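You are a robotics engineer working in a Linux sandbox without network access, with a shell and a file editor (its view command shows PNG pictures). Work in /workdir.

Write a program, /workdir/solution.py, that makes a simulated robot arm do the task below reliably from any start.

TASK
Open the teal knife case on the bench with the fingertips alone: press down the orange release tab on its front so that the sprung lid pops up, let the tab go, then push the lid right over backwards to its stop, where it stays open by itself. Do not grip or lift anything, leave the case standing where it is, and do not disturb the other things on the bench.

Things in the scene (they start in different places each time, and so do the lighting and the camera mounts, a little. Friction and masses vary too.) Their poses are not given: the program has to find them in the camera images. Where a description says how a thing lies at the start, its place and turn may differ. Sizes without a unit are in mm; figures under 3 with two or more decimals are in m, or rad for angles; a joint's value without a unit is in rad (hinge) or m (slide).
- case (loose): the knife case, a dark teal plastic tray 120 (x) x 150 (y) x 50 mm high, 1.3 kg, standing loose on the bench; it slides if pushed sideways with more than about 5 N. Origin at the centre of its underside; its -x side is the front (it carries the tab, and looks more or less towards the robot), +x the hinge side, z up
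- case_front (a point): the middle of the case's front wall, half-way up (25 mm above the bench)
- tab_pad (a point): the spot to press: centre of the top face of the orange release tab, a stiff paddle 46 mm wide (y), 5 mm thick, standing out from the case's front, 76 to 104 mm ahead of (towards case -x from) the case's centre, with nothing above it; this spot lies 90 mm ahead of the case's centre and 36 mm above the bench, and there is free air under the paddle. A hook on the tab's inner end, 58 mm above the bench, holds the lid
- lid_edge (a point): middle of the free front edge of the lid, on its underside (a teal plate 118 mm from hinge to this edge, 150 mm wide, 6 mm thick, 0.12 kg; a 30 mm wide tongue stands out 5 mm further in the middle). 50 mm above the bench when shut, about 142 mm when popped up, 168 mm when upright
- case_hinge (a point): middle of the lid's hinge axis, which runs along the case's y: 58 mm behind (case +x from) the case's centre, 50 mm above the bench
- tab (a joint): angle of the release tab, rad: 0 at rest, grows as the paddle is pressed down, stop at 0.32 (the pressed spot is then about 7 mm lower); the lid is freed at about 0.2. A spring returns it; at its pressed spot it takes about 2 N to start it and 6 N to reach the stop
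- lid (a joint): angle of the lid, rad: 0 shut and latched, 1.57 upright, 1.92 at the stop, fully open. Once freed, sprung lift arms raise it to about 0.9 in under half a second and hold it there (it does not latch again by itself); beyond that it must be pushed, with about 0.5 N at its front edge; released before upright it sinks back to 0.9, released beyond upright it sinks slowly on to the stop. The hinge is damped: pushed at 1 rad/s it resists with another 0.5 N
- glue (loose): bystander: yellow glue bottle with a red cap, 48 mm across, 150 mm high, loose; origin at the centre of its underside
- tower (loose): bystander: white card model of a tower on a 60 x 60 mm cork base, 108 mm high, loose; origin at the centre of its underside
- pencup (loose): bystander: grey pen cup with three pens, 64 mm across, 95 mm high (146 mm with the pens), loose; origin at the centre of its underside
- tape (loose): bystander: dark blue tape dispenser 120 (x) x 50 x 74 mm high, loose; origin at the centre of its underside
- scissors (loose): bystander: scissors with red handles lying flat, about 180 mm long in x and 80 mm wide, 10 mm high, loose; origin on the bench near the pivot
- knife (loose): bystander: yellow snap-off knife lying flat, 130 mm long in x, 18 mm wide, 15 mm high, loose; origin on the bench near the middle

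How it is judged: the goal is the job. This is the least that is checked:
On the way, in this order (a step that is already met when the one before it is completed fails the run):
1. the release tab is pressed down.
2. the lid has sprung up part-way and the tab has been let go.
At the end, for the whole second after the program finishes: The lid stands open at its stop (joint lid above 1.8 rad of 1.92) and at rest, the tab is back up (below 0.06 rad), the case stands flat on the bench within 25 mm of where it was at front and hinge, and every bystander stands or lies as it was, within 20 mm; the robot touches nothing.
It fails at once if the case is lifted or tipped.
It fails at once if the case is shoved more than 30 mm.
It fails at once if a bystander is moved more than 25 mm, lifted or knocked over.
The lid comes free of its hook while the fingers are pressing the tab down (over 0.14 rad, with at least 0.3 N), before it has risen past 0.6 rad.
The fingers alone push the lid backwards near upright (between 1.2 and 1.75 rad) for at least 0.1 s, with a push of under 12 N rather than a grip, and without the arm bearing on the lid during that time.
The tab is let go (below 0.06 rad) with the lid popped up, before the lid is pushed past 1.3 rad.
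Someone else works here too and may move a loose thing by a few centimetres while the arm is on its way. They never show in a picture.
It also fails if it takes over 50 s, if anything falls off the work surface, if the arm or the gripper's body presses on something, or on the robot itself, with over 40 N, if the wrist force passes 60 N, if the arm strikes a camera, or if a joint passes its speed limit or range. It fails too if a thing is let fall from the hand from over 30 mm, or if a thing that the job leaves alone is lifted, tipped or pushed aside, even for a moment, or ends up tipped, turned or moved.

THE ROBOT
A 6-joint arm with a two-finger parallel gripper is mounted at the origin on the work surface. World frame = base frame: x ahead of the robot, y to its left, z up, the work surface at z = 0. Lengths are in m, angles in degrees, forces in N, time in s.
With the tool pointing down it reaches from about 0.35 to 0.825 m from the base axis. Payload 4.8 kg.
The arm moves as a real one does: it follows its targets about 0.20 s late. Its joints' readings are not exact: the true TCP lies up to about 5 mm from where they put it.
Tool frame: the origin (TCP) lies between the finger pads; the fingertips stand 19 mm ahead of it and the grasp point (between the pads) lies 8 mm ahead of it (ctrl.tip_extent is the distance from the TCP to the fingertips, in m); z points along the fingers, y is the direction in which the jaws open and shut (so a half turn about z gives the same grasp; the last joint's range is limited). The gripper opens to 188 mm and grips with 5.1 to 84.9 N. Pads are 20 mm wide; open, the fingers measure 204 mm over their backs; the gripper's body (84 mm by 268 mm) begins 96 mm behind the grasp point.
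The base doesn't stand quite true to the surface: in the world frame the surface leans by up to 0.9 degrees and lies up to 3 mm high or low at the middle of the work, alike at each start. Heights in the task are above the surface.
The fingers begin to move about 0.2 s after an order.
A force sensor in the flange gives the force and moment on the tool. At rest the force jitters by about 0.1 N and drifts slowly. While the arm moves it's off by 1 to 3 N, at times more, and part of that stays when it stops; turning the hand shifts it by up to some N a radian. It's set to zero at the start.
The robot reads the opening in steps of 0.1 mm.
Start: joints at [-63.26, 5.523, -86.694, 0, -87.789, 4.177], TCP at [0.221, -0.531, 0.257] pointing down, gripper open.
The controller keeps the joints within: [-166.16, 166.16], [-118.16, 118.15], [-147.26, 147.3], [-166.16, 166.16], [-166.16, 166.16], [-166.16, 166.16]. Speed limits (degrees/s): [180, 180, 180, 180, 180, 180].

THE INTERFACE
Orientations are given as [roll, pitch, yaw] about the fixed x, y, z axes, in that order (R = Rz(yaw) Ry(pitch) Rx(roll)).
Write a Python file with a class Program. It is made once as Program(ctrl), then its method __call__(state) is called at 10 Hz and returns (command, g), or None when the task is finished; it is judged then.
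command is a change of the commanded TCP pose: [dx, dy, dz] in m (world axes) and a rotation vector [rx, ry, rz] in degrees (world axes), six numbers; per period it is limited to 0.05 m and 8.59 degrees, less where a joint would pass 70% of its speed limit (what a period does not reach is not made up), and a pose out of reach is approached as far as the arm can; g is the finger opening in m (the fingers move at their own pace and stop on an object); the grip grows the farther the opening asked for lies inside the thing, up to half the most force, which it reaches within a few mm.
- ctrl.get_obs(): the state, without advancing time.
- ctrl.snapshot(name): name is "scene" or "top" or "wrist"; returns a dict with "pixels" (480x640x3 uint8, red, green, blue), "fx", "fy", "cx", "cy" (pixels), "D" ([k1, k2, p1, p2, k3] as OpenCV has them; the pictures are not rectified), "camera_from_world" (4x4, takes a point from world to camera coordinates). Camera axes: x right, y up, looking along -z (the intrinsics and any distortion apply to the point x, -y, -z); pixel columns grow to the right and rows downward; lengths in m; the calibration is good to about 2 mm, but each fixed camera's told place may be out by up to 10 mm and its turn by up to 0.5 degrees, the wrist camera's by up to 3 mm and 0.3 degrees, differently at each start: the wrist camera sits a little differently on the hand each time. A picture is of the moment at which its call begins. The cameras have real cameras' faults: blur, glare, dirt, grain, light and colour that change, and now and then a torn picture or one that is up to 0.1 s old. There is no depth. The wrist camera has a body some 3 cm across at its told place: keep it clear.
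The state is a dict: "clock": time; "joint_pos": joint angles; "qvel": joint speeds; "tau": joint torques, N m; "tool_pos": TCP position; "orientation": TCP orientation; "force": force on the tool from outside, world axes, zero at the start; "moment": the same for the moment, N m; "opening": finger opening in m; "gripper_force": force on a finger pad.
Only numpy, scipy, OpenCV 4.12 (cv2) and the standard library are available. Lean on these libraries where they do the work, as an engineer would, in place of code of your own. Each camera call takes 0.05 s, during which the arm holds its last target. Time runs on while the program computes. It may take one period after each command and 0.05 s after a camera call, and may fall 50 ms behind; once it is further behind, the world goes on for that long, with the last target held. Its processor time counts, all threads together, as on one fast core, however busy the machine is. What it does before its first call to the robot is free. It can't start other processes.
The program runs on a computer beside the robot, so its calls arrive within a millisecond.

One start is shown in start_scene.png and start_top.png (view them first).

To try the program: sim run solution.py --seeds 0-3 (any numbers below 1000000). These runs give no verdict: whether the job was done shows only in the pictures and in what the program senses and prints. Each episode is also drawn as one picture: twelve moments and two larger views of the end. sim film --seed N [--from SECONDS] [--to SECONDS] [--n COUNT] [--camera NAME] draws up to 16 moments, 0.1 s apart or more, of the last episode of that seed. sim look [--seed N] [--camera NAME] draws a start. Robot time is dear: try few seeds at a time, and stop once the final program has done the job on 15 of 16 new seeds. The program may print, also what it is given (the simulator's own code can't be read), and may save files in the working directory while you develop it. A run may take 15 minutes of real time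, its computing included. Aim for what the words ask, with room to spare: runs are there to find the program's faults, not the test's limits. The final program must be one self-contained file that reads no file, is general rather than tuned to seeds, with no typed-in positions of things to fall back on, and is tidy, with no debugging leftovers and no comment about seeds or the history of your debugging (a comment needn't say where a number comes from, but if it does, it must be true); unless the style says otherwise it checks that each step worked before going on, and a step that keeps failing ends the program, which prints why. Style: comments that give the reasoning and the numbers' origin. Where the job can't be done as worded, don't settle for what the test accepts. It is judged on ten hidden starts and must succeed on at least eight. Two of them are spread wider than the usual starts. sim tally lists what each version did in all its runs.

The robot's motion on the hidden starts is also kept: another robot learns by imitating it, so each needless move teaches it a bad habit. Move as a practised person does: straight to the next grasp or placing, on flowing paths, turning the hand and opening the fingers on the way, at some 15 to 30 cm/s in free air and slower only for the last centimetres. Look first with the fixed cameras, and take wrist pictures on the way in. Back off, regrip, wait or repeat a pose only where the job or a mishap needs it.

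View /workdir/start_scene.png

View /workdir/start_top.png

```bash
cd /workdir; ls -la; sim --help; sim run --help; sim look --help; sim film --help; nproc; python3 -V
```

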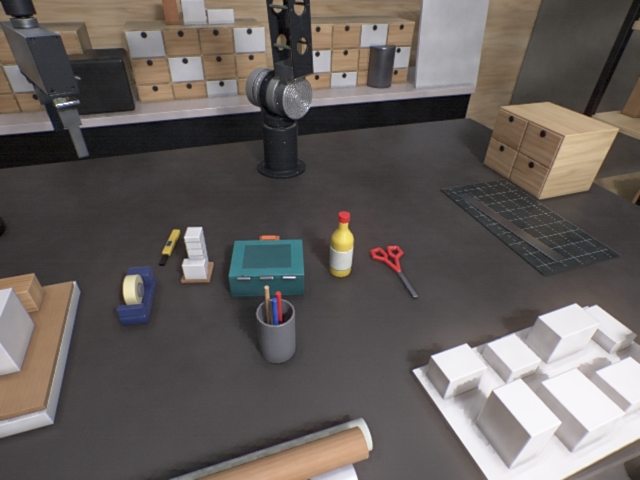

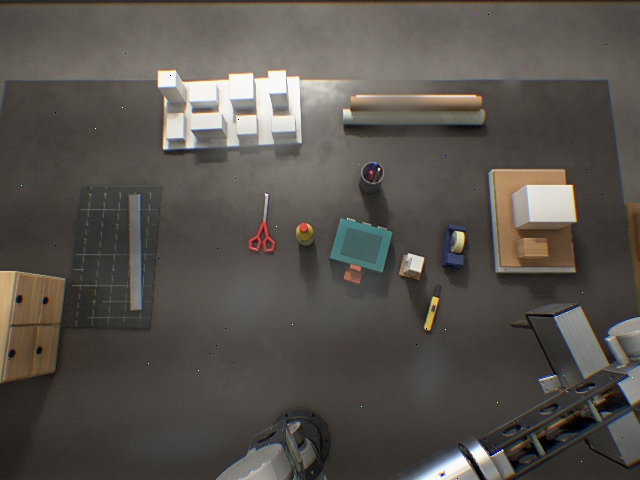

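```text
total 768
drwxr-xr-x  3 agent agent   4096 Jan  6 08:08 .
drwxr-xr-x 23 root  root    4096 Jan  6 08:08 ..
drwxr-xr-x  2 agent agent   4096 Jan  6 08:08 pics
-rw-r--r--  1 agent agent 359188 Jan  1  1970 start_scene.png
-rw-r--r--  1 agent agent 410770 Jan  1  1970 start_top.png
usage: sim [-h] {run,look,film,tally} ...

positional arguments:
  {run,look,film,tally}

options:
  -h, --help            show this help message and exit
usage: sim run [-h] [--seeds SEEDS] [--film] program

positional arguments:
  program

options:
  -h, --help     show this help message and exit
  --seeds SEEDS
  --film
usage: sim look [-h] [--seed SEED] [--camera CAMERA]

options:
  -h, --help       show this help message and exit
  --seed SEED
  --camera CAMERA
usage: sim film [-h] [--seed SEED] [--from START] [--to STOP] [--n N]
                [--camera CAMERA]

options:
  -h, --help       show this help message and exit
  --seed SEED
  --from START
  --to STOP
  --n N
  --camera CAMERA
4
Python 3.13.15
```

```bash
cd /workdir; mkdir -p dev data; cat > dev/probe.py <<'E'
import numpy as np, pickle, os, time
class Program:
    def __init__(s, ctrl):
        s.c=ctrl
    def __call__(s, st):
        d={n:s.c.snapshot(n) for n in ("top","scene","wrist")}
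        d['st']=st
        n=len(os.listdir('/workdir/data'))
        pickle.dump(d,open(f'/workdir/data/start{n}.pkl','wb'))
        np.set_printoptions(precision=4,suppress=True)
        if n==0:
            print(st, s.c.tip_extent, [a for a in dir(s.c) if a[0]!='_'])
            for k in ("top","scene","wrist"):
                print(k,{a:b for a,b in d[k].items() if a!='pixels'}); print(np.linalg.inv(d[k]['camera_from_world']))
        return None
E
sim run dev/probe.py --seeds 0-7; ls data pics
```

```text
seed 0: ran (1.45 s)
  peaks (forces smoothed over 0.04 s; joint_speed as a share of its limit): {'wrist_N': 2.06, 'joint_speed': 0.01}
seed 1: ran (1.45 s)
  peaks (forces smoothed over 0.04 s; joint_speed as a share of its limit): {'wrist_N': 2.06, 'joint_speed': 0.01}
seed 2: ran (1.45 s)
  peaks (forces smoothed over 0.04 s; joint_speed as a share of its limit): {'wrist_N': 2.06, 'joint_speed': 0.01}
seed 3: ran (1.45 s)
  peaks (forces smoothed over 0.04 s; joint_speed as a share of its limit): {'wrist_N': 2.06, 'joint_speed': 0.01}
  printed:
    {'clock': 0.0, 'joint_pos': array([-63.4414,   5.7837, -87.0604,   0.2555, -87.5501,   4.1933]), 'qvel': array([ 0.0061, -0.2568,  0.701 , -0.1254,  0.0934, -0.0014]), 'tau': array([  0.1825, -22.6107,  19.5526,  -1.1824,  -0.0257,  -0.0023]), 'tool_pos': array([ 0.2199, -0.5302,  0.2512]), 'orientation': array([-179.7743,    0.4118,  -67.6457]), 'force': array([0., 0., 0.]), 'moment': array([-0.0062,  0.001 ,  0.0047]), 'gripper_force': 0.0, 'opening': 0.188108} 0.019 ['PlanningError', 'get_obs', 'snapshot', 'tip_extent']
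    top {'fx': 412.8933333333333, 'fy': 412.8933333333333, 'cx': 319.5, 'cy': 239.5, 'D': array([-0.,  0.,  0.,  0.,  0.]), 'camera_from_world': array([[ 0.0233, -0.9997,  0.0067, -0.0552],
           [ 0.9876,  0.0241,  0.1549, -0.5144],
           [-0.155 ,  0.003 ,  0.9879, -1.1459],
           [ 0.    ,  0.    ,  0.    ,  1.    ]])}
    [[ 0.0233  0.9876 -0.155   0.3318]
     [-0.9997  0.0241  0.003  -0.0394]
     [ 0.0067  0.1549  0.9879  1.212 ]
     [ 0.      0.      0.      1.    ]]
    scene {'fx': 388.57, 'fy': 388.52, 'cx': 314.81, 'cy': 244.15, 'D': array([-0.0498,  0.0519, -0.0003,  0.0008, -0.0152]), 'camera_from_world': array([[ 0.347 ,  0.9377, -0.0176, -0.1233],
           [-0.5652,  0.2241,  0.7939,  0.2804],
           [ 0.7484, -0.2656,  0.6078, -1.3078],
           [ 0.    ,  0.    ,  0.    ,  1.    ]])}
    [[ 0.347  -0.5652  0.7484  1.1801]
     [ 0.9377  0.2241 -0.2656 -0.2945]
     [-0.0176  0.7939  0.6078  0.5701]
     [ 0.      0.      0.      1.    ]]
    wrist {'fx': 333.73333333333335, 'fy': 338.46666666666664, 'cx': 319.5, 'cy': 239.5, 'D': array([-0.0428, -0.001 ,  0.    ,  0.    ,  0.    ]), 'camera_from_world': array([[-0.9248, -0.3804, -0.003 , -0.0203],
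           [ 0.371 , -0.9001, -0.2283, -0.5294],
           [ 0.0841, -0.2122,  0.9736, -0.5699],
           [ 0.    ,  0.    ,  0.    ,  1.    ]])}
    [[-0.9248  0.371   0.0841  0.2256]
     [-0.3804 -0.9001 -0.2122 -0.6052]
     [-0.003  -0.2283  0.9736  0.434 ]
     [ 0.      0.      0.      1.    ]]
seed 4: ran (1.45 s)
  peaks (forces smoothed over 0.04 s; joint_speed as a share of its limit): {'wrist_N': 2.06, 'joint_speed': 0.01}
seed 5: ran (1.45 s)
  peaks (forces smoothed over 0.04 s; joint_speed as a share of its limit): {'wrist_N': 2.06, 'joint_speed': 0.01}
seed 6: ran (1.45 s)
  peaks (forces smoothed over 0.04 s; joint_speed as a share of its limit): {'wrist_N': 2.06, 'joint_speed': 0.01}
seed 7: ran (1.45 s)
  peaks (forces smoothed over 0.04 s; joint_speed as a share of its limit): {'wrist_N': 2.06, 'joint_speed': 0.01}
8 run
data:
start0.pkl
start1.pkl
start2.pkl
start3.pkl
start4.pkl
start5.pkl
start6.pkl
start7.pkl

pics:
```

```bash
cd /workdir; cat > dev/mont.py <<'E'
import pickle,cv2,numpy as np
from scipy.spatial.transform import Rotation as R
np.set_printoptions(precision=4,suppress=True)
D=[pickle.load(open(f'data/start{i}.pkl','rb')) for i in range(8)]
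def m(ims,c): return np.vstack([np.hstack(ims[i:i+c]) for i in range(0,len(ims),c)])[...,::-1]
cv2.imwrite('pics/top.png',m([cv2.resize(d['top']['pixels'][120:360,180:500],None,fx=1.5,fy=1.5,interpolation=cv2.INTER_CUBIC) for d in D],4))
cv2.imwrite('pics/scene.png',m([cv2.resize(d['scene']['pixels'][150:390,110:430],None,fx=1.5,fy=1.5,interpolation=cv2.INTER_CUBIC) for d in D],4))
cv2.imwrite('pics/wrist.png',m([d['wrist']['pixels'] for d in D[:2]],2))
for d in D:
    T=np.eye(4);T[:3,:3]=R.from_euler('xyz',d['st']['orientation'],degrees=True).as_matrix();T[:3,3]=d['st']['tool_pos']
    X=np.linalg.inv(T)@np.linalg.inv(d['wrist']['camera_from_world'])
    print(X[:3].ravel(), np.linalg.inv(d['top']['camera_from_world'])[:3,3],np.linalg.inv(d['scene']['camera_from_world'])[:3,3])
E
python3 dev/mont.py
```

View /workdir/pics/top.png

View /workdir/pics/scene.png

View /workdir/pics/wrist.png

```text
[ 0.0001  0.9752  0.2213  0.0703  1.      0.0001 -0.0009  0.0226 -0.0009
  0.2213 -0.9752 -0.1834] [ 0.3318 -0.0394  1.212 ] [ 1.1801 -0.2945  0.5701]
[ 0.0001  0.9752  0.2213  0.0703  1.      0.0001 -0.0009  0.0226 -0.0009
  0.2213 -0.9752 -0.1834] [ 0.3267 -0.0502  1.1844] [ 1.1616 -0.2892  0.5867]
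[ 0.0001  0.9752  0.2213  0.0703  1.      0.0001 -0.0009  0.0226 -0.0009
  0.2213 -0.9752 -0.1834] [ 0.3192 -0.0228  1.2118] [ 1.1795 -0.28    0.5683]
[ 0.0001  0.9752  0.2213  0.0703  1.      0.0001 -0.0009  0.0226 -0.0009
  0.2213 -0.9752 -0.1834] [ 0.3042 -0.038   1.2022] [ 1.166  -0.3099  0.5447]
[ 0.0001  0.9752  0.2213  0.0703  1.      0.0001 -0.0009  0.0226 -0.0009
  0.2213 -0.9752 -0.1834] [ 0.3061 -0.0516  1.204 ] [ 1.1772 -0.2706  0.5729]
[ 0.0001  0.9752  0.2213  0.0703  1.      0.0001 -0.0009  0.0226 -0.0009
  0.2213 -0.9752 -0.1834] [ 0.3417 -0.0525  1.1981] [ 1.1641 -0.2917  0.5787]
[ 0.0001  0.9752  0.2213  0.0703  1.      0.0001 -0.0009  0.0226 -0.0009
  0.2213 -0.9752 -0.1834] [ 0.3163 -0.0275  1.1926] [ 1.1698 -0.299   0.571 ]
[ 0.0001  0.9752  0.2213  0.0703  1.      0.0001 -0.0009  0.0226 -0.0009
  0.2213 -0.9752 -0.1834] [ 0.3    -0.0497  1.1874] [ 1.1547 -0.3035  0.5453]
```

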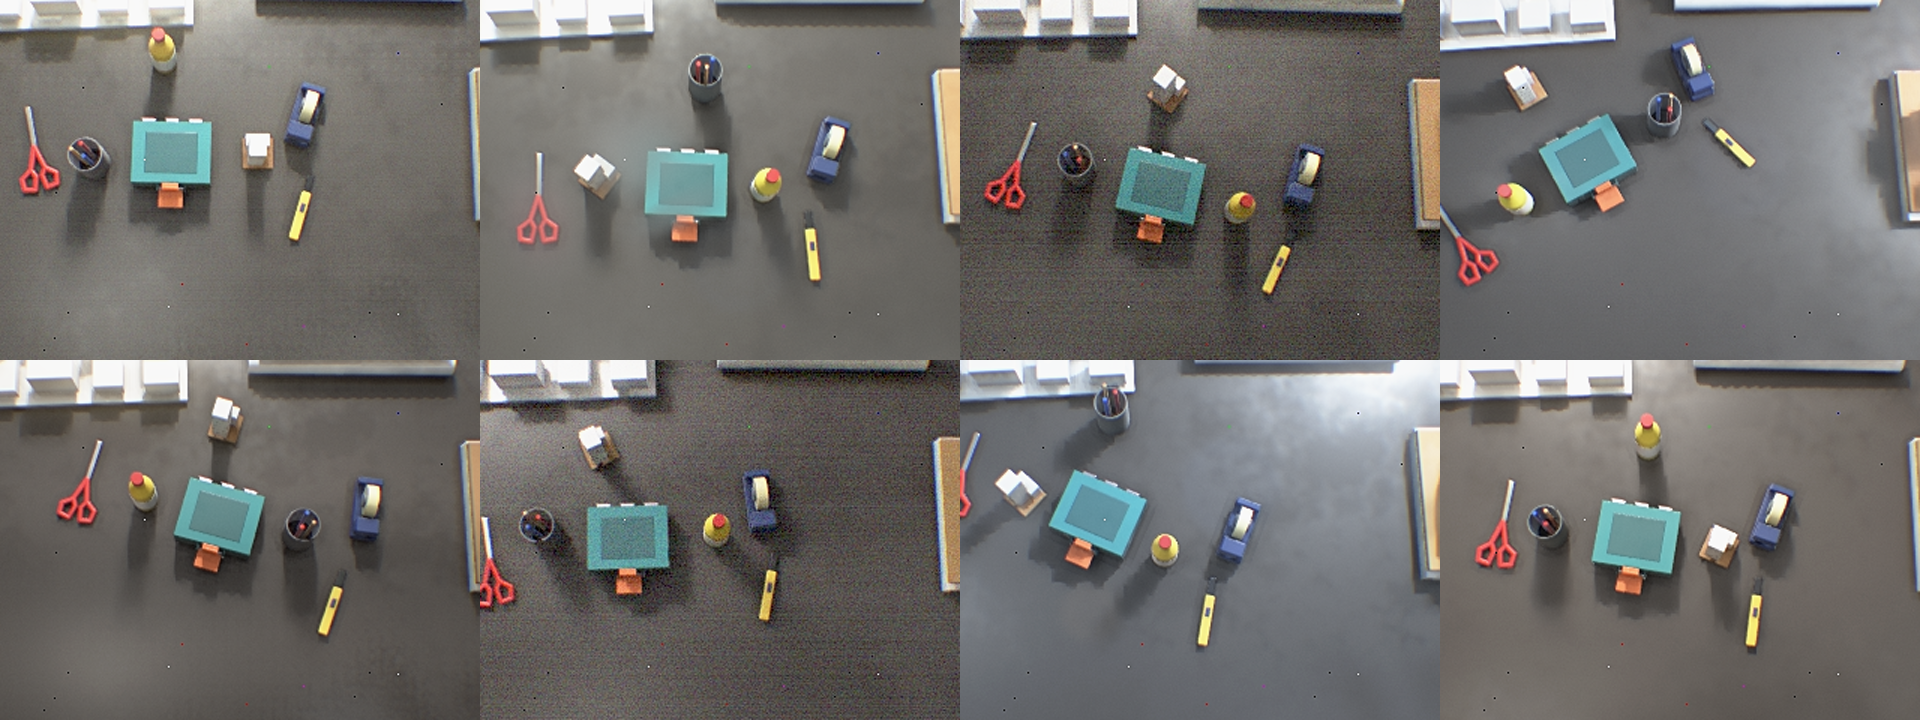

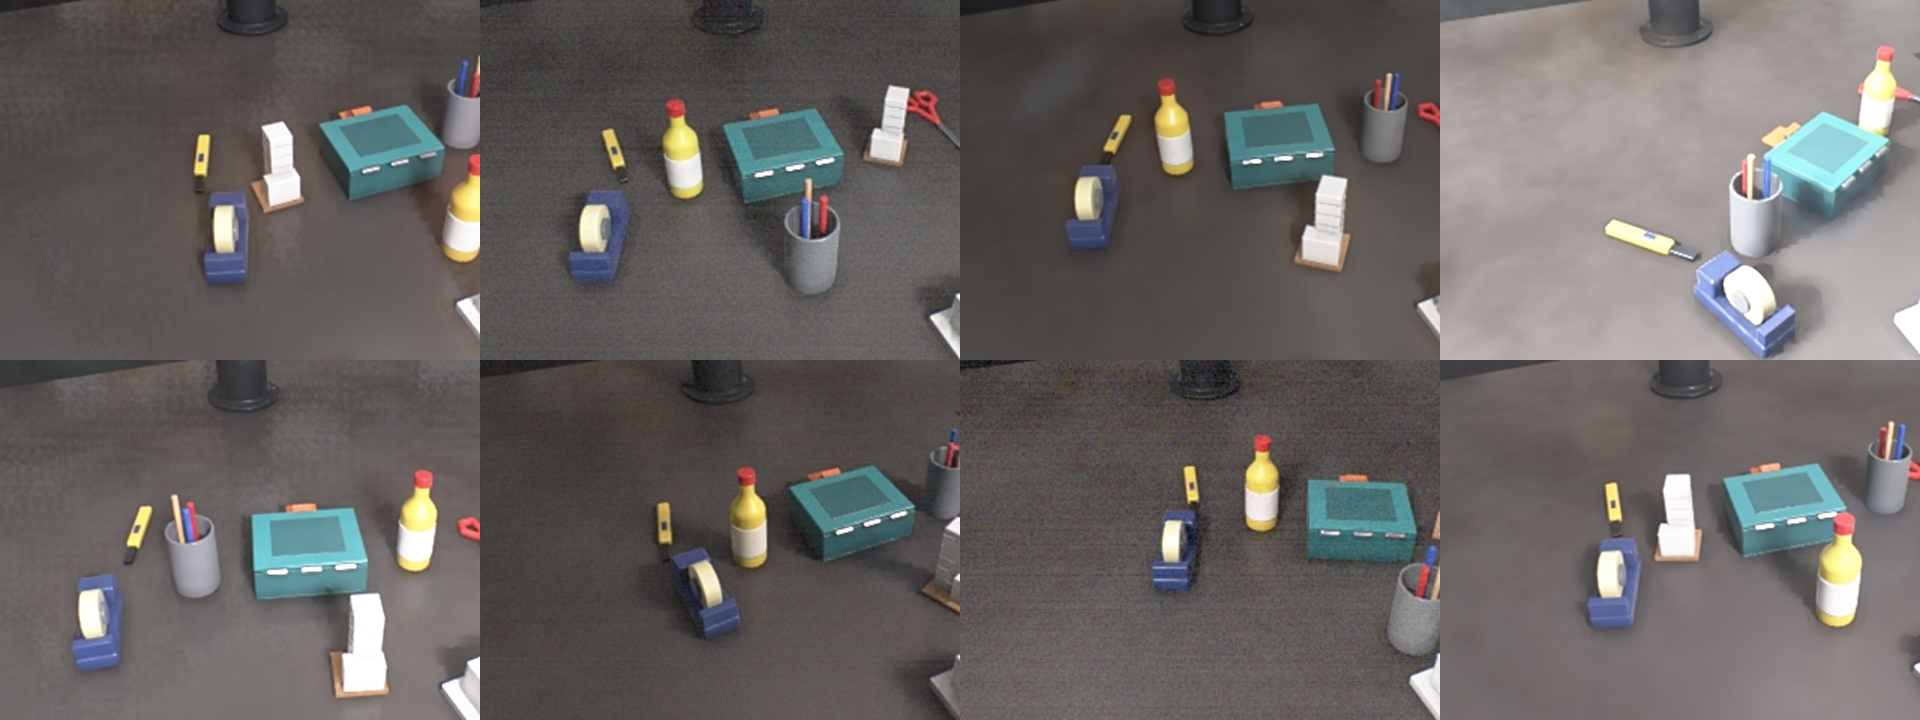

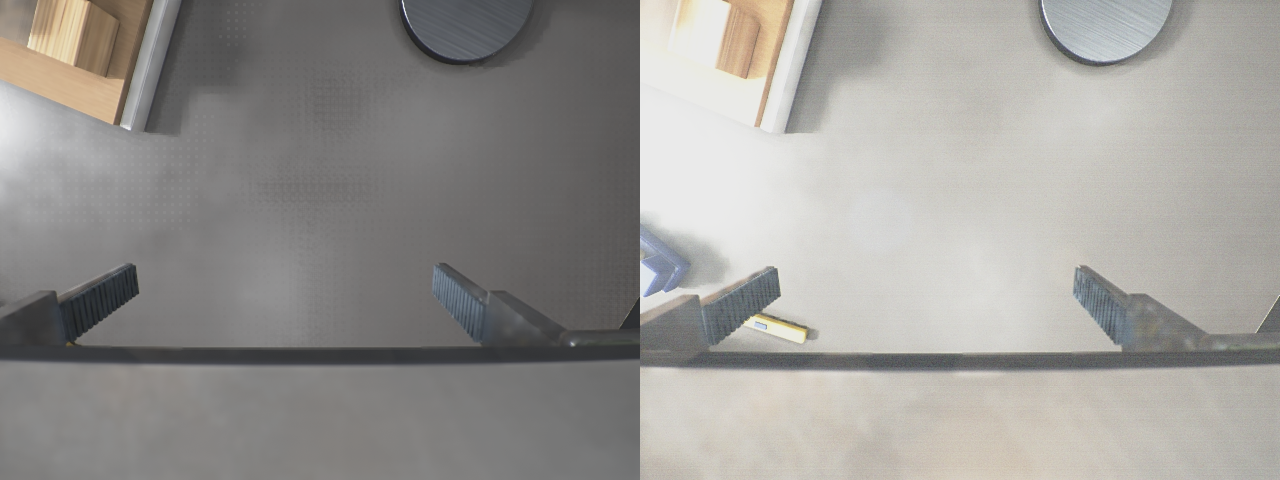

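```bash
cd /workdir; cat > dev/seg.py <<'E'
import pickle,cv2,numpy as np
D=[pickle.load(open(f'data/start{i}.pkl','rb')) for i in range(8)]
def m(ims,c): return np.vstack([np.hstack(ims[i:i+c]) for i in range(0,len(ims),c)])
out=[]
for d in D:
    p=cv2.GaussianBlur(d['top']['pixels'],(0,0),1.0).astype(np.float32)
    med=np.median(p[::8,::8].reshape(-1,3),0); p*=med.mean()/med
    r,g,b=cv2.split(p); s=r+g+b+30
    teal=(g-r-np.maximum(b-g,0))/s; org=(r-g-np.maximum(g-b-(r-g),0))/s
    out.append(np.clip(np.dstack([teal*1000,teal*1000,org*1000]),0,255).astype(np.uint8)[60:420,80:560])
    print(med)
cv2.imwrite('pics/seg.png',m(out,4))
E
python3 dev/seg.py
cat > dev/probe2.py <<'E'
import numpy as np, pickle, cv2
from scipy.spatial.transform import Rotation as R
def back(s,uv,z):
    K=np.array([[s['fx'],0,s['cx']],[0,s['fy'],s['cy']],[0,0,1]])
    n=cv2.undistortPoints(np.float64(uv).reshape(-1,1,2),K,s['D']).reshape(-1,2)
    T=np.linalg.inv(s['camera_from_world']); d=np.c_[n[:,0],-n[:,1],-np.ones(len(n))]@T[:3,:3].T
    return T[:3,3]+d*((z-T[2,3])/d[:,2])[:,None]
class Program:
    def __init__(s,c):
        s.c=c; s.g=s.run(); next(s.g); s.log=[]
    def __call__(s,st):
        s.log.append(st)
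        try: return s.g.send(st)
        except StopIteration:
            pickle.dump((s.log,s.im,s.cmds,s.pose),open('/workdir/dev/p2.pkl','wb')); return None
    def run(s):
        st=yield
        s.im=[]; s.cmds=[]
        t=s.c.snapshot('top'); p=cv2.GaussianBlur(t['pixels'],(0,0),1).astype(float); r,g,b=cv2.split(p)
        m=((g-r-np.maximum(b-g,0))/(r+g+b+30)>0.07).astype(np.uint8)
        c=max(cv2.findContours(m,0,1)[0],key=cv2.contourArea)
        (x,y),wh,a=cv2.minAreaRect(np.float32(back(t,c,0.053)[:,:2])); a=(a+45)%90-45
        print(x,y,wh,a); s.pose=(x,y,a)
        C=R.from_euler('z',a,degrees=True)
        P=st['tool_pos'].copy(); Q=R.from_euler('xyz',st['orientation'],degrees=True)
        for (tx,tz,tilt,n) in [(-.12,.22,28,25),(-.10,.11,28,10),(-.10,.075,28,6),(-.12,.09,40,10),(-.10,.2,30,10)]:
            Q1=C*R.from_euler('y',-tilt,degrees=True)*R.from_euler('x',180,degrees=True)
            P1=np.array([x,y,0])+C.apply([tx,0,tz])-Q1.apply([0,0,.019])
            d=np.r_[P1-P,(Q1*Q.inv()).as_rotvec(degrees=True)]; P,Q=P1,Q1
            w=np.sin(np.pi*(np.arange(n)+.5)/n); w/=w.sum()
            for i,k in enumerate(list(w)+[0]*7):
                s.cmds.append(d*k)
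                st=yield d*k,0.0
                if n==10 and tilt==28: s.im.append((st,s.c.snapshot('wrist')))
            s.im.append((st,s.c.snapshot('wrist')))
            print(st['clock'],st['joint_pos'].round(1),(st['tool_pos']-P).round(4),st['force'].round(2),st['opening'])
E
sim run dev/probe2.py --seeds 1; ls pics
```

View /workdir/pics/seg.png

```text
[110. 106.  96.]
[116. 114. 108.]
[88. 83. 78.]
[108. 109. 109.]
[94. 88. 83.]
[83. 77. 71.]
[107. 110. 114.]
[109. 102.  95.]
seed 1: ran (12.05 s)
  peaks (forces smoothed over 0.04 s; joint_speed as a share of its limit): {'wrist_N': 2.91, 'joint_speed': 0.23}
  printed:
    0.5708009600639343 0.07094360888004303 (0.1225360780954361, 0.15184663236141205) 27.918739318847656
    3.25 [  -5.   -35.2 -124.6   16.1  -67.   -36.3] [ 0.0001 -0.0009  0.0054] [-0.71  4.96 -0.33] 0.000496
    5.8 [  -3.2  -29.2 -132.6   17.7  -53.   -39. ] [ 0.0007 -0.0008  0.0063] [-0.95  4.93  0.56] 0.000496
    7.2 [  -3.2  -26.9 -135.    18.9  -48.6  -40.9] [ 0.0007 -0.0003  0.0063] [-0.81  4.8   0.26] 0.000496
    8.95 [ -14.2  -38.6 -143.6   35.2  -48.3  -59.7] [ 0.0007 -0.0015  0.0062] [-1.63  4.52  0.04] 0.000496
    10.7 [  -4.2  -33.7 -126.3   17.5  -62.   -37.1] [ 0.0006 -0.0008  0.0061] [-0.87  4.79 -0.24] 0.000496
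seed 1 drawn, picture: /workdir/pics/film_9_1.png
1 run
film_9_1.png
scene.png
seg.png
top.png
wrist.png
```

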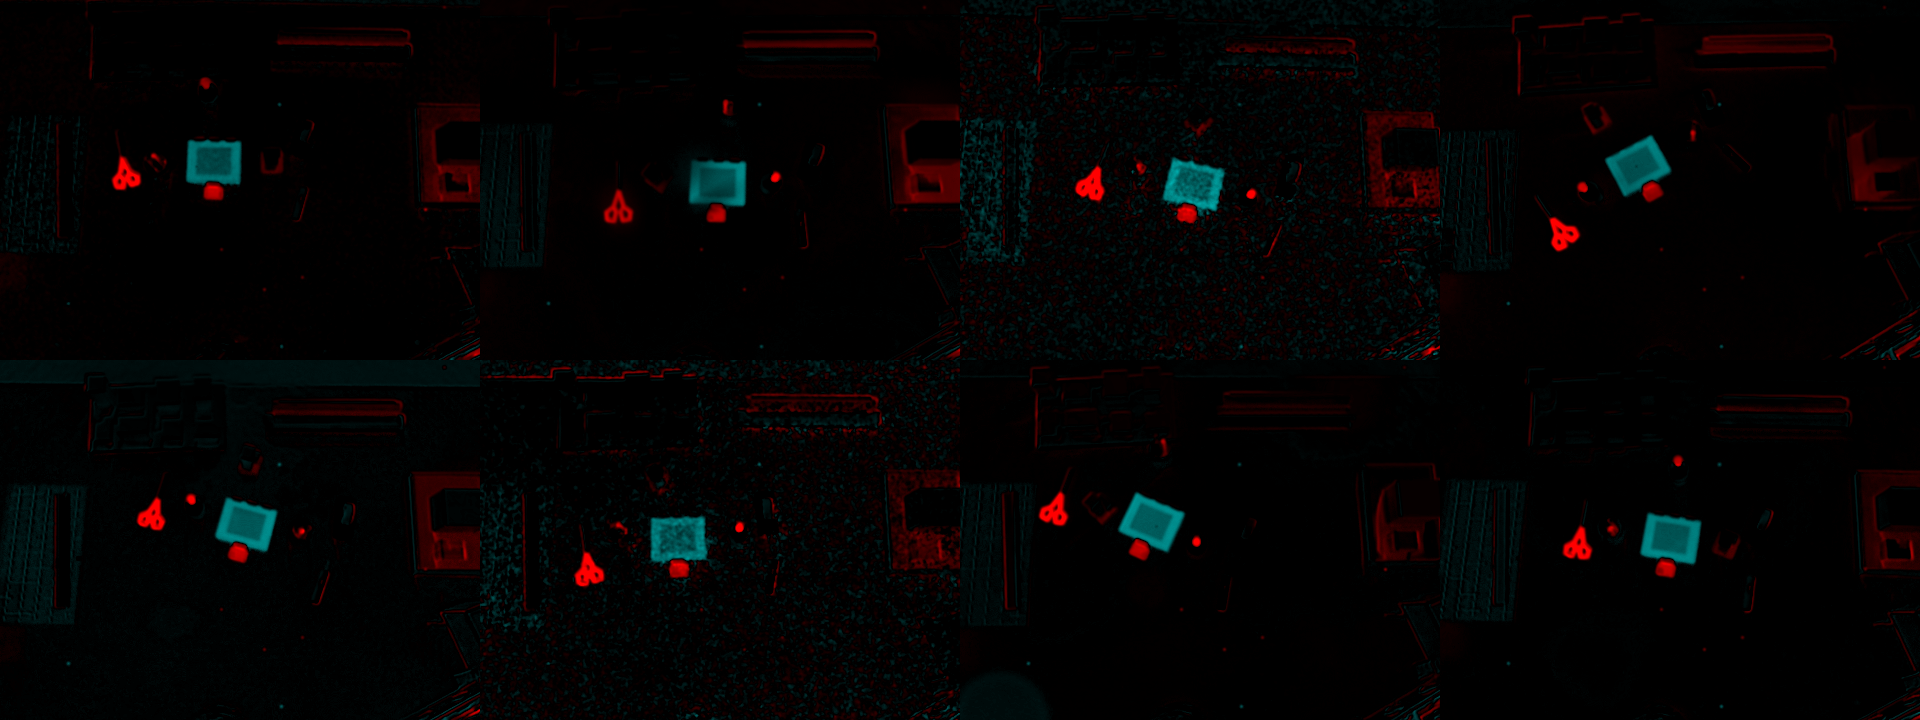

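```bash
cd /workdir; cat > dev/v2.py <<'E'
import pickle,cv2,numpy as np
from scipy.spatial.transform import Rotation as R
np.set_printoptions(precision=4,suppress=True,linewidth=170)
log,im,cmds,pose=pickle.load(open('dev/p2.pkl','rb'))
def m(ims,c): return np.vstack([np.hstack(ims[i:i+c]) for i in range(0,len(ims),c)])[...,::-1]
cv2.imwrite('pics/w.png',m([im[i][1]['pixels'] for i in (0,6,18,19,20,21)],3))
cv2.imwrite('pics/w2.png',m([cv2.resize(im[i][1]['pixels'][170:360,190:400],None,fx=4,fy=4,interpolation=cv2.INTER_CUBIC) for i in (18,19)],2))
P=log[0]['tool_pos'].copy()
for st,c in zip(log[:62],cmds):
    print(round(st['clock'],2),P,st['tool_pos']-P,st['force'].round(2),st['opening'],st['qvel'].round(1)); P+=c[:3]
E
python3 dev/v2.py
```

View /workdir/pics/w.png

View /workdir/pics/w2.png

View /workdir/pics/film_9_1.png

```text
0.0 [ 0.2199 -0.5302  0.2512] [0. 0. 0.] [0. 0. 0.] 0.188108 [ 0.  -0.3  0.7 -0.2  0.2  0.1]
0.15 [ 0.2209 -0.528   0.2511] [-0.0009 -0.0021 -0.0001] [ 0.03  0.49 -0.39] 0.188108 [-0.   0.5 -0.7  0.2 -0.1 -0. ]
0.25 [ 0.2236 -0.5217  0.251 ] [-0.0038 -0.0083  0.0003] [ 0.5   0.21 -2.32] 0.188108 [ 0.  -3.3 -0.9 -0.4 -0.4 -2.6]
0.35 [ 0.2282 -0.5112  0.2507] [-0.0074 -0.0155  0.003 ] [ 0.03  0.   -1.22] 0.17322800000000002 [ 3.8 -9.  -7.7 -0.3  2.2 -6.4]
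0.45 [ 0.2346 -0.4967  0.2503] [-0.0106 -0.0231  0.0049] [-0.47 -0.28 -0.92] 0.15016400000000002 [  6.5 -14.4 -13.7   4.1   4.4 -10.4]
0.55 [ 0.2426 -0.4785  0.2498] [-0.0128 -0.0298  0.0062] [ 0.31  0.87 -0.59] 0.126108 [  8.8 -19.3 -19.    5.4   5.8 -14.5]
0.65 [ 0.252  -0.4569  0.2492] [-0.0153 -0.0364  0.0069] [ 0.15  0.19 -2.07] 0.101928 [ 11.2 -23.7 -23.5   6.8   6.9 -18.4]
0.75 [ 0.2629 -0.4321  0.2486] [-0.0178 -0.0426  0.0073] [ 0.42  0.75 -2.91] 0.077624 [ 13.9 -27.9 -26.9   8.3   7.5 -21.8]
0.85 [ 0.2749 -0.4047  0.2479] [-0.0202 -0.0478  0.0078] [-0.31 -0.19 -1.5 ] 0.053444000000000005 [ 16.8 -31.3 -29.3   9.8   5.6 -24.6]
0.95 [ 0.288  -0.3749  0.2471] [-0.0237 -0.0503  0.008 ] [-0.74  2.8  -0.94] 0.029264000000000002 [ 20.  -34.4 -31.6  11.    6.9 -26.6]
1.05 [ 0.3018 -0.3433  0.2462] [-0.0252 -0.0546  0.0083] [-0.64  0.76  0.04] 0.006572000000000001 [ 23.4 -35.4 -30.9  11.8   7.  -27.6]
1.15 [ 0.3162 -0.3105  0.2453] [-0.0265 -0.0578  0.0084] [-0.76  0.74 -2.47] 0.0007440000000000001 [ 26.9 -36.  -30.3  12.4   6.7 -27.6]
1.25 [ 0.331  -0.2768  0.2444] [-0.0274 -0.0602  0.0085] [ 0.47  1.79 -0.45] 0.000496 [ 30.4 -35.5 -28.9  12.5   6.7 -26.8]
1.35 [ 0.3458 -0.2428  0.2435] [-0.0279 -0.0616  0.0086] [ 0.28  2.19 -0.22] 0.000496 [ 34.  -33.8 -26.8  12.1   7.  -25.2]
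1.45 [ 0.3606 -0.2091  0.2426] [-0.028  -0.062   0.0085] [ 1.88  3.62 -1.19] 0.000496 [ 37.2 -31.  -24.1  11.3   7.7 -22.9]
1.55 [ 0.375  -0.1762  0.2418] [-0.0277 -0.0615  0.0083] [ 0.2   3.74 -0.39] 0.000496 [ 39.8 -27.2 -21.   10.2   8.9 -20.6]
1.65 [ 0.3889 -0.1447  0.2409] [-0.027  -0.0601  0.0081] [-0.45  4.85 -0.97] 0.000496 [ 41.5 -22.6 -17.8   8.7  10.5 -18.3]
1.75 [ 0.4019 -0.1149  0.2401] [-0.026  -0.0577  0.0079] [-0.29  4.13 -1.08] 0.000496 [ 42.  -17.5 -14.4   7.3  12.1 -16.4]
1.85 [ 0.4139 -0.0875  0.2394] [-0.0246 -0.0543  0.0076] [0.7  4.51 1.94] 0.000496 [ 41.2 -12.3 -11.2   5.8  13.3 -15.1]
1.95 [ 0.4248 -0.0627  0.2387] [-0.0229 -0.0499  0.0074] [ 1.1   4.83 -0.98] 0.000496 [ 39.6  -7.5  -8.1   4.5  14.2 -14.1]
2.05 [ 0.4343 -0.0411  0.2382] [-0.0207 -0.0439  0.0071] [-0.19  4.4  -0.09] 0.000496 [ 37.7  -3.2  -5.4   3.7  14.3 -13.3]
2.15 [ 0.4422 -0.0229  0.2377] [-0.0181 -0.0357  0.0069] [ 0.76  8.5  -0.67] 0.000496 [ 30.6  -0.1  -3.1   6.9  13.2 -14.3]
2.25 [ 0.4486 -0.0084  0.2373] [-0.0157 -0.0294  0.0074] [ 1.04  5.92 -0.93] 0.000496 [ 26.2  -0.   -1.4   3.1  12.5 -11.5]
2.35 [0.4532 0.0021 0.237 ] [-0.0129 -0.0224  0.0085] [-0.29  5.38  0.25] 0.000496 [ 21.    2.6  -0.5   2.1  10.3 -10. ]
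2.45 [0.456  0.0084 0.2368] [-0.0099 -0.0149  0.0084] [-0.91  4.69  0.09] 0.000496 [15.2  3.6  0.   2.   9.4 -7.2]
2.55 [0.4569 0.0106 0.2368] [-0.006  -0.0079  0.0073] [-0.59  5.51 -0.5 ] 0.000496 [ 9.   4.   0.1  1.2  7.1 -4.9]
2.65 [0.4569 0.0106 0.2368] [-0.003 -0.003  0.006] [-0.68  5.2   0.25] 0.000496 [ 4.   2.6  0.   0.6  3.8 -2.5]
2.75 [0.4569 0.0106 0.2368] [-0.0015 -0.0013  0.0052] [-0.83  4.74 -0.11] 0.000496 [ 1.1  1.3  0.   0.2  1.8 -0.9]
2.85 [0.4569 0.0106 0.2368] [-0.0009 -0.0009  0.0048] [-0.91  4.83 -0.03] 0.000496 [ 0.2  0.6 -0.   0.1  0.8 -0.2]
2.95 [0.4569 0.0106 0.2368] [-0.0005 -0.0009  0.0046] [-1.35  4.75 -0.17] 0.000496 [-0.   0.3  0.   0.   0.4 -0.1]
3.05 [0.4569 0.0106 0.2368] [-0.0004 -0.0009  0.0045] [-1.22  4.72 -0.02] 0.000496 [ 0.1  0.1 -0.   0.   0.2 -0. ]
3.15 [0.4569 0.0106 0.2368] [-0.0002 -0.0009  0.0047] [-0.96  4.96 -0.03] 0.000496 [-0.   0.1  0.8 -0.  -0.1  0. ]
3.25 [0.4569 0.0106 0.2368] [ 0.0001 -0.0009  0.0054] [-0.71  4.96 -0.33] 0.000496 [ 0.   0.   0.4 -0.   0.   0. ]
3.4 [0.4573 0.0108 0.2341] [ 0.0002 -0.0012  0.0086] [-1.25  4.8   0.31] 0.000496 [-0.   0.1 -0.1  0.   0.7  0. ]
3.55 [0.4586 0.0115 0.2263] [ 0.0001 -0.0017  0.0164] [-1.02  5.27 -0.54] 0.000496 [ 0.5  0.8 -0.   0.1  2.9 -0.4]
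3.7 [0.4605 0.0125 0.2141] [-0.0002 -0.0021  0.0241] [-1.35  4.61 -0.33] 0.000496 [ 1.   1.7 -5.1  0.3  6.2 -1. ]
3.85 [0.463  0.0138 0.1988] [-0.0018 -0.0025  0.0273] [-0.98  5.06 -0.  ] 0.000496 [ 1.3  2.7 -6.6  0.6  9.9 -1.5]
4.0 [0.4657 0.0153 0.1818] [-0.0028 -0.0027  0.0294] [-1.61  5.16 -0.39] 0.000496 [ 1.7  4.  -7.3  1.  12.4 -2.1]
4.15 [0.4685 0.0167 0.1648] [-0.0031 -0.0027  0.0299] [-1.23  4.72  0.36] 0.000496 [ 1.8  5.2 -7.5  1.4 13.7 -2.5]
4.3 [0.4709 0.018  0.1494] [-0.003  -0.0026  0.0283] [-1.    4.97 -0.18] 0.000496 [ 1.8  5.9 -6.9  1.6 13.7 -2.7]
4.45 [0.4729 0.0191 0.1373] [-0.0024 -0.0023  0.0246] [-1.47  4.63  0.05] 0.000496 [ 1.5  6.1 -5.7  1.7 12.4 -2.7]
4.6 [0.4741 0.0197 0.1295] [-0.0016 -0.0019  0.0192] [-0.79  4.61  0.21] 0.000496 [ 1.2  5.2 -4.3  1.5  9.8 -2.3]
4.75 [0.4746 0.0199 0.1268] [-0.0005 -0.0013  0.0126] [-0.67  5.15  0.06] 0.000496 [ 0.7  3.4 -2.6  1.1  6.1 -1.4]
4.9 [0.4746 0.0199 0.1268] [ 0.0004 -0.0009  0.008 ] [-1.05  4.85  0.17] 0.000496 [ 0.2  1.4 -1.   0.4  2.4 -0.6]
5.05 [0.4746 0.0199 0.1268] [ 0.0007 -0.0008  0.0067] [-1.04  4.76  0.24] 0.000496 [ 0.   0.2 -0.2  0.1  0.5 -0.2]
5.2 [0.4746 0.0199 0.1268] [ 0.0008 -0.0008  0.0065] [-0.87  4.97  0.33] 0.000496 [ 0.   0.  -0.1  0.1  0.1 -0. ]
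5.35 [0.4746 0.0199 0.1268] [ 0.0007 -0.0008  0.0064] [-0.87  4.94  0.34] 0.000496 [-0.   0.   0.  -0.   0.1 -0. ]
5.5 [0.4746 0.0199 0.1268] [ 0.0007 -0.0008  0.0063] [-0.86  4.8   0.47] 0.000496 [-0.1  0.  -0.   0.  -0.   0. ]
5.65 [0.4746 0.0199 0.1268] [ 0.0007 -0.0008  0.0063] [-1.04  4.94  0.36] 0.000496 [-0.   0.   0.1 -0.   0.   0. ]
5.8 [0.4746 0.0199 0.1268] [ 0.0007 -0.0008  0.0063] [-0.95  4.93  0.56] 0.000496 [-0.  0.  0. -0. -0. -0.]
6.0 [0.4746 0.0199 0.1244] [ 0.0007 -0.0008  0.0086] [-1.43  4.66  0.8 ] 0.000496 [-0.   0.2 -0.2  0.   0.3 -0. ]
6.1 [0.4746 0.0199 0.118 ] [ 0.0009 -0.0008  0.0139] [-1.02  5.06  0.79] 0.000496 [ 0.1  1.3 -1.5  1.2  2.9 -1.3]
6.2 [0.4746 0.0199 0.1093] [ 0.0009 -0.0007  0.019 ] [-1.42  5.5   0.87] 0.000496 [-0.   3.  -3.7  1.7  6.3 -2.7]
6.3 [0.4746 0.0199 0.1005] [ 0.0008 -0.0006  0.0212] [-0.76  4.93  0.04] 0.000496 [-0.   4.6 -5.2  2.4  8.9 -3.9]
6.4 [0.4746 0.0199 0.0941] [ 0.0006 -0.0005  0.0196] [-0.97  5.49  0.51] 0.000496 [-0.   5.2 -5.4  2.7  9.5 -4.3]
6.5 [0.4746 0.0199 0.0918] [ 0.0005 -0.0004  0.0145] [-0.58  4.41 -0.39] 0.000496 [ 0.   4.3 -4.3  2.3  7.7 -3.6]
6.6 [0.4746 0.0199 0.0918] [ 0.0004 -0.0003  0.0095] [-0.7   4.96 -0.51] 0.000496 [ 0.1  2.4 -2.2  1.3  4.5 -2.1]
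6.7 [0.4746 0.0199 0.0918] [ 0.0006 -0.0003  0.0074] [-1.29  4.53  0.26] 0.000496 [-0.   0.8 -0.7  0.5  1.9 -0.8]
6.8 [0.4746 0.0199 0.0918] [ 0.0007 -0.0003  0.0068] [-0.89  4.99 -0.12] 0.000496 [-0.   0.3 -0.2  0.2  0.7 -0.3]
6.9 [0.4746 0.0199 0.0918] [ 0.0008 -0.0003  0.0065] [-0.86  5.01  0.13] 0.000496 [-0.   0.1 -0.2  0.1  0.3 -0.1]
7.0 [0.4746 0.0199 0.0918] [ 0.0007 -0.0003  0.0064] [-0.67  5.07  0.25] 0.000496 [ 0.   0.  -0.   0.   0.1 -0. ]
7.1 [0.4746 0.0199 0.0918] [ 0.0007 -0.0003  0.0064] [-0.69  4.87  0.2 ] 0.000496 [-0.  -0.  -0.1  0.  -0.  -0. ]
```

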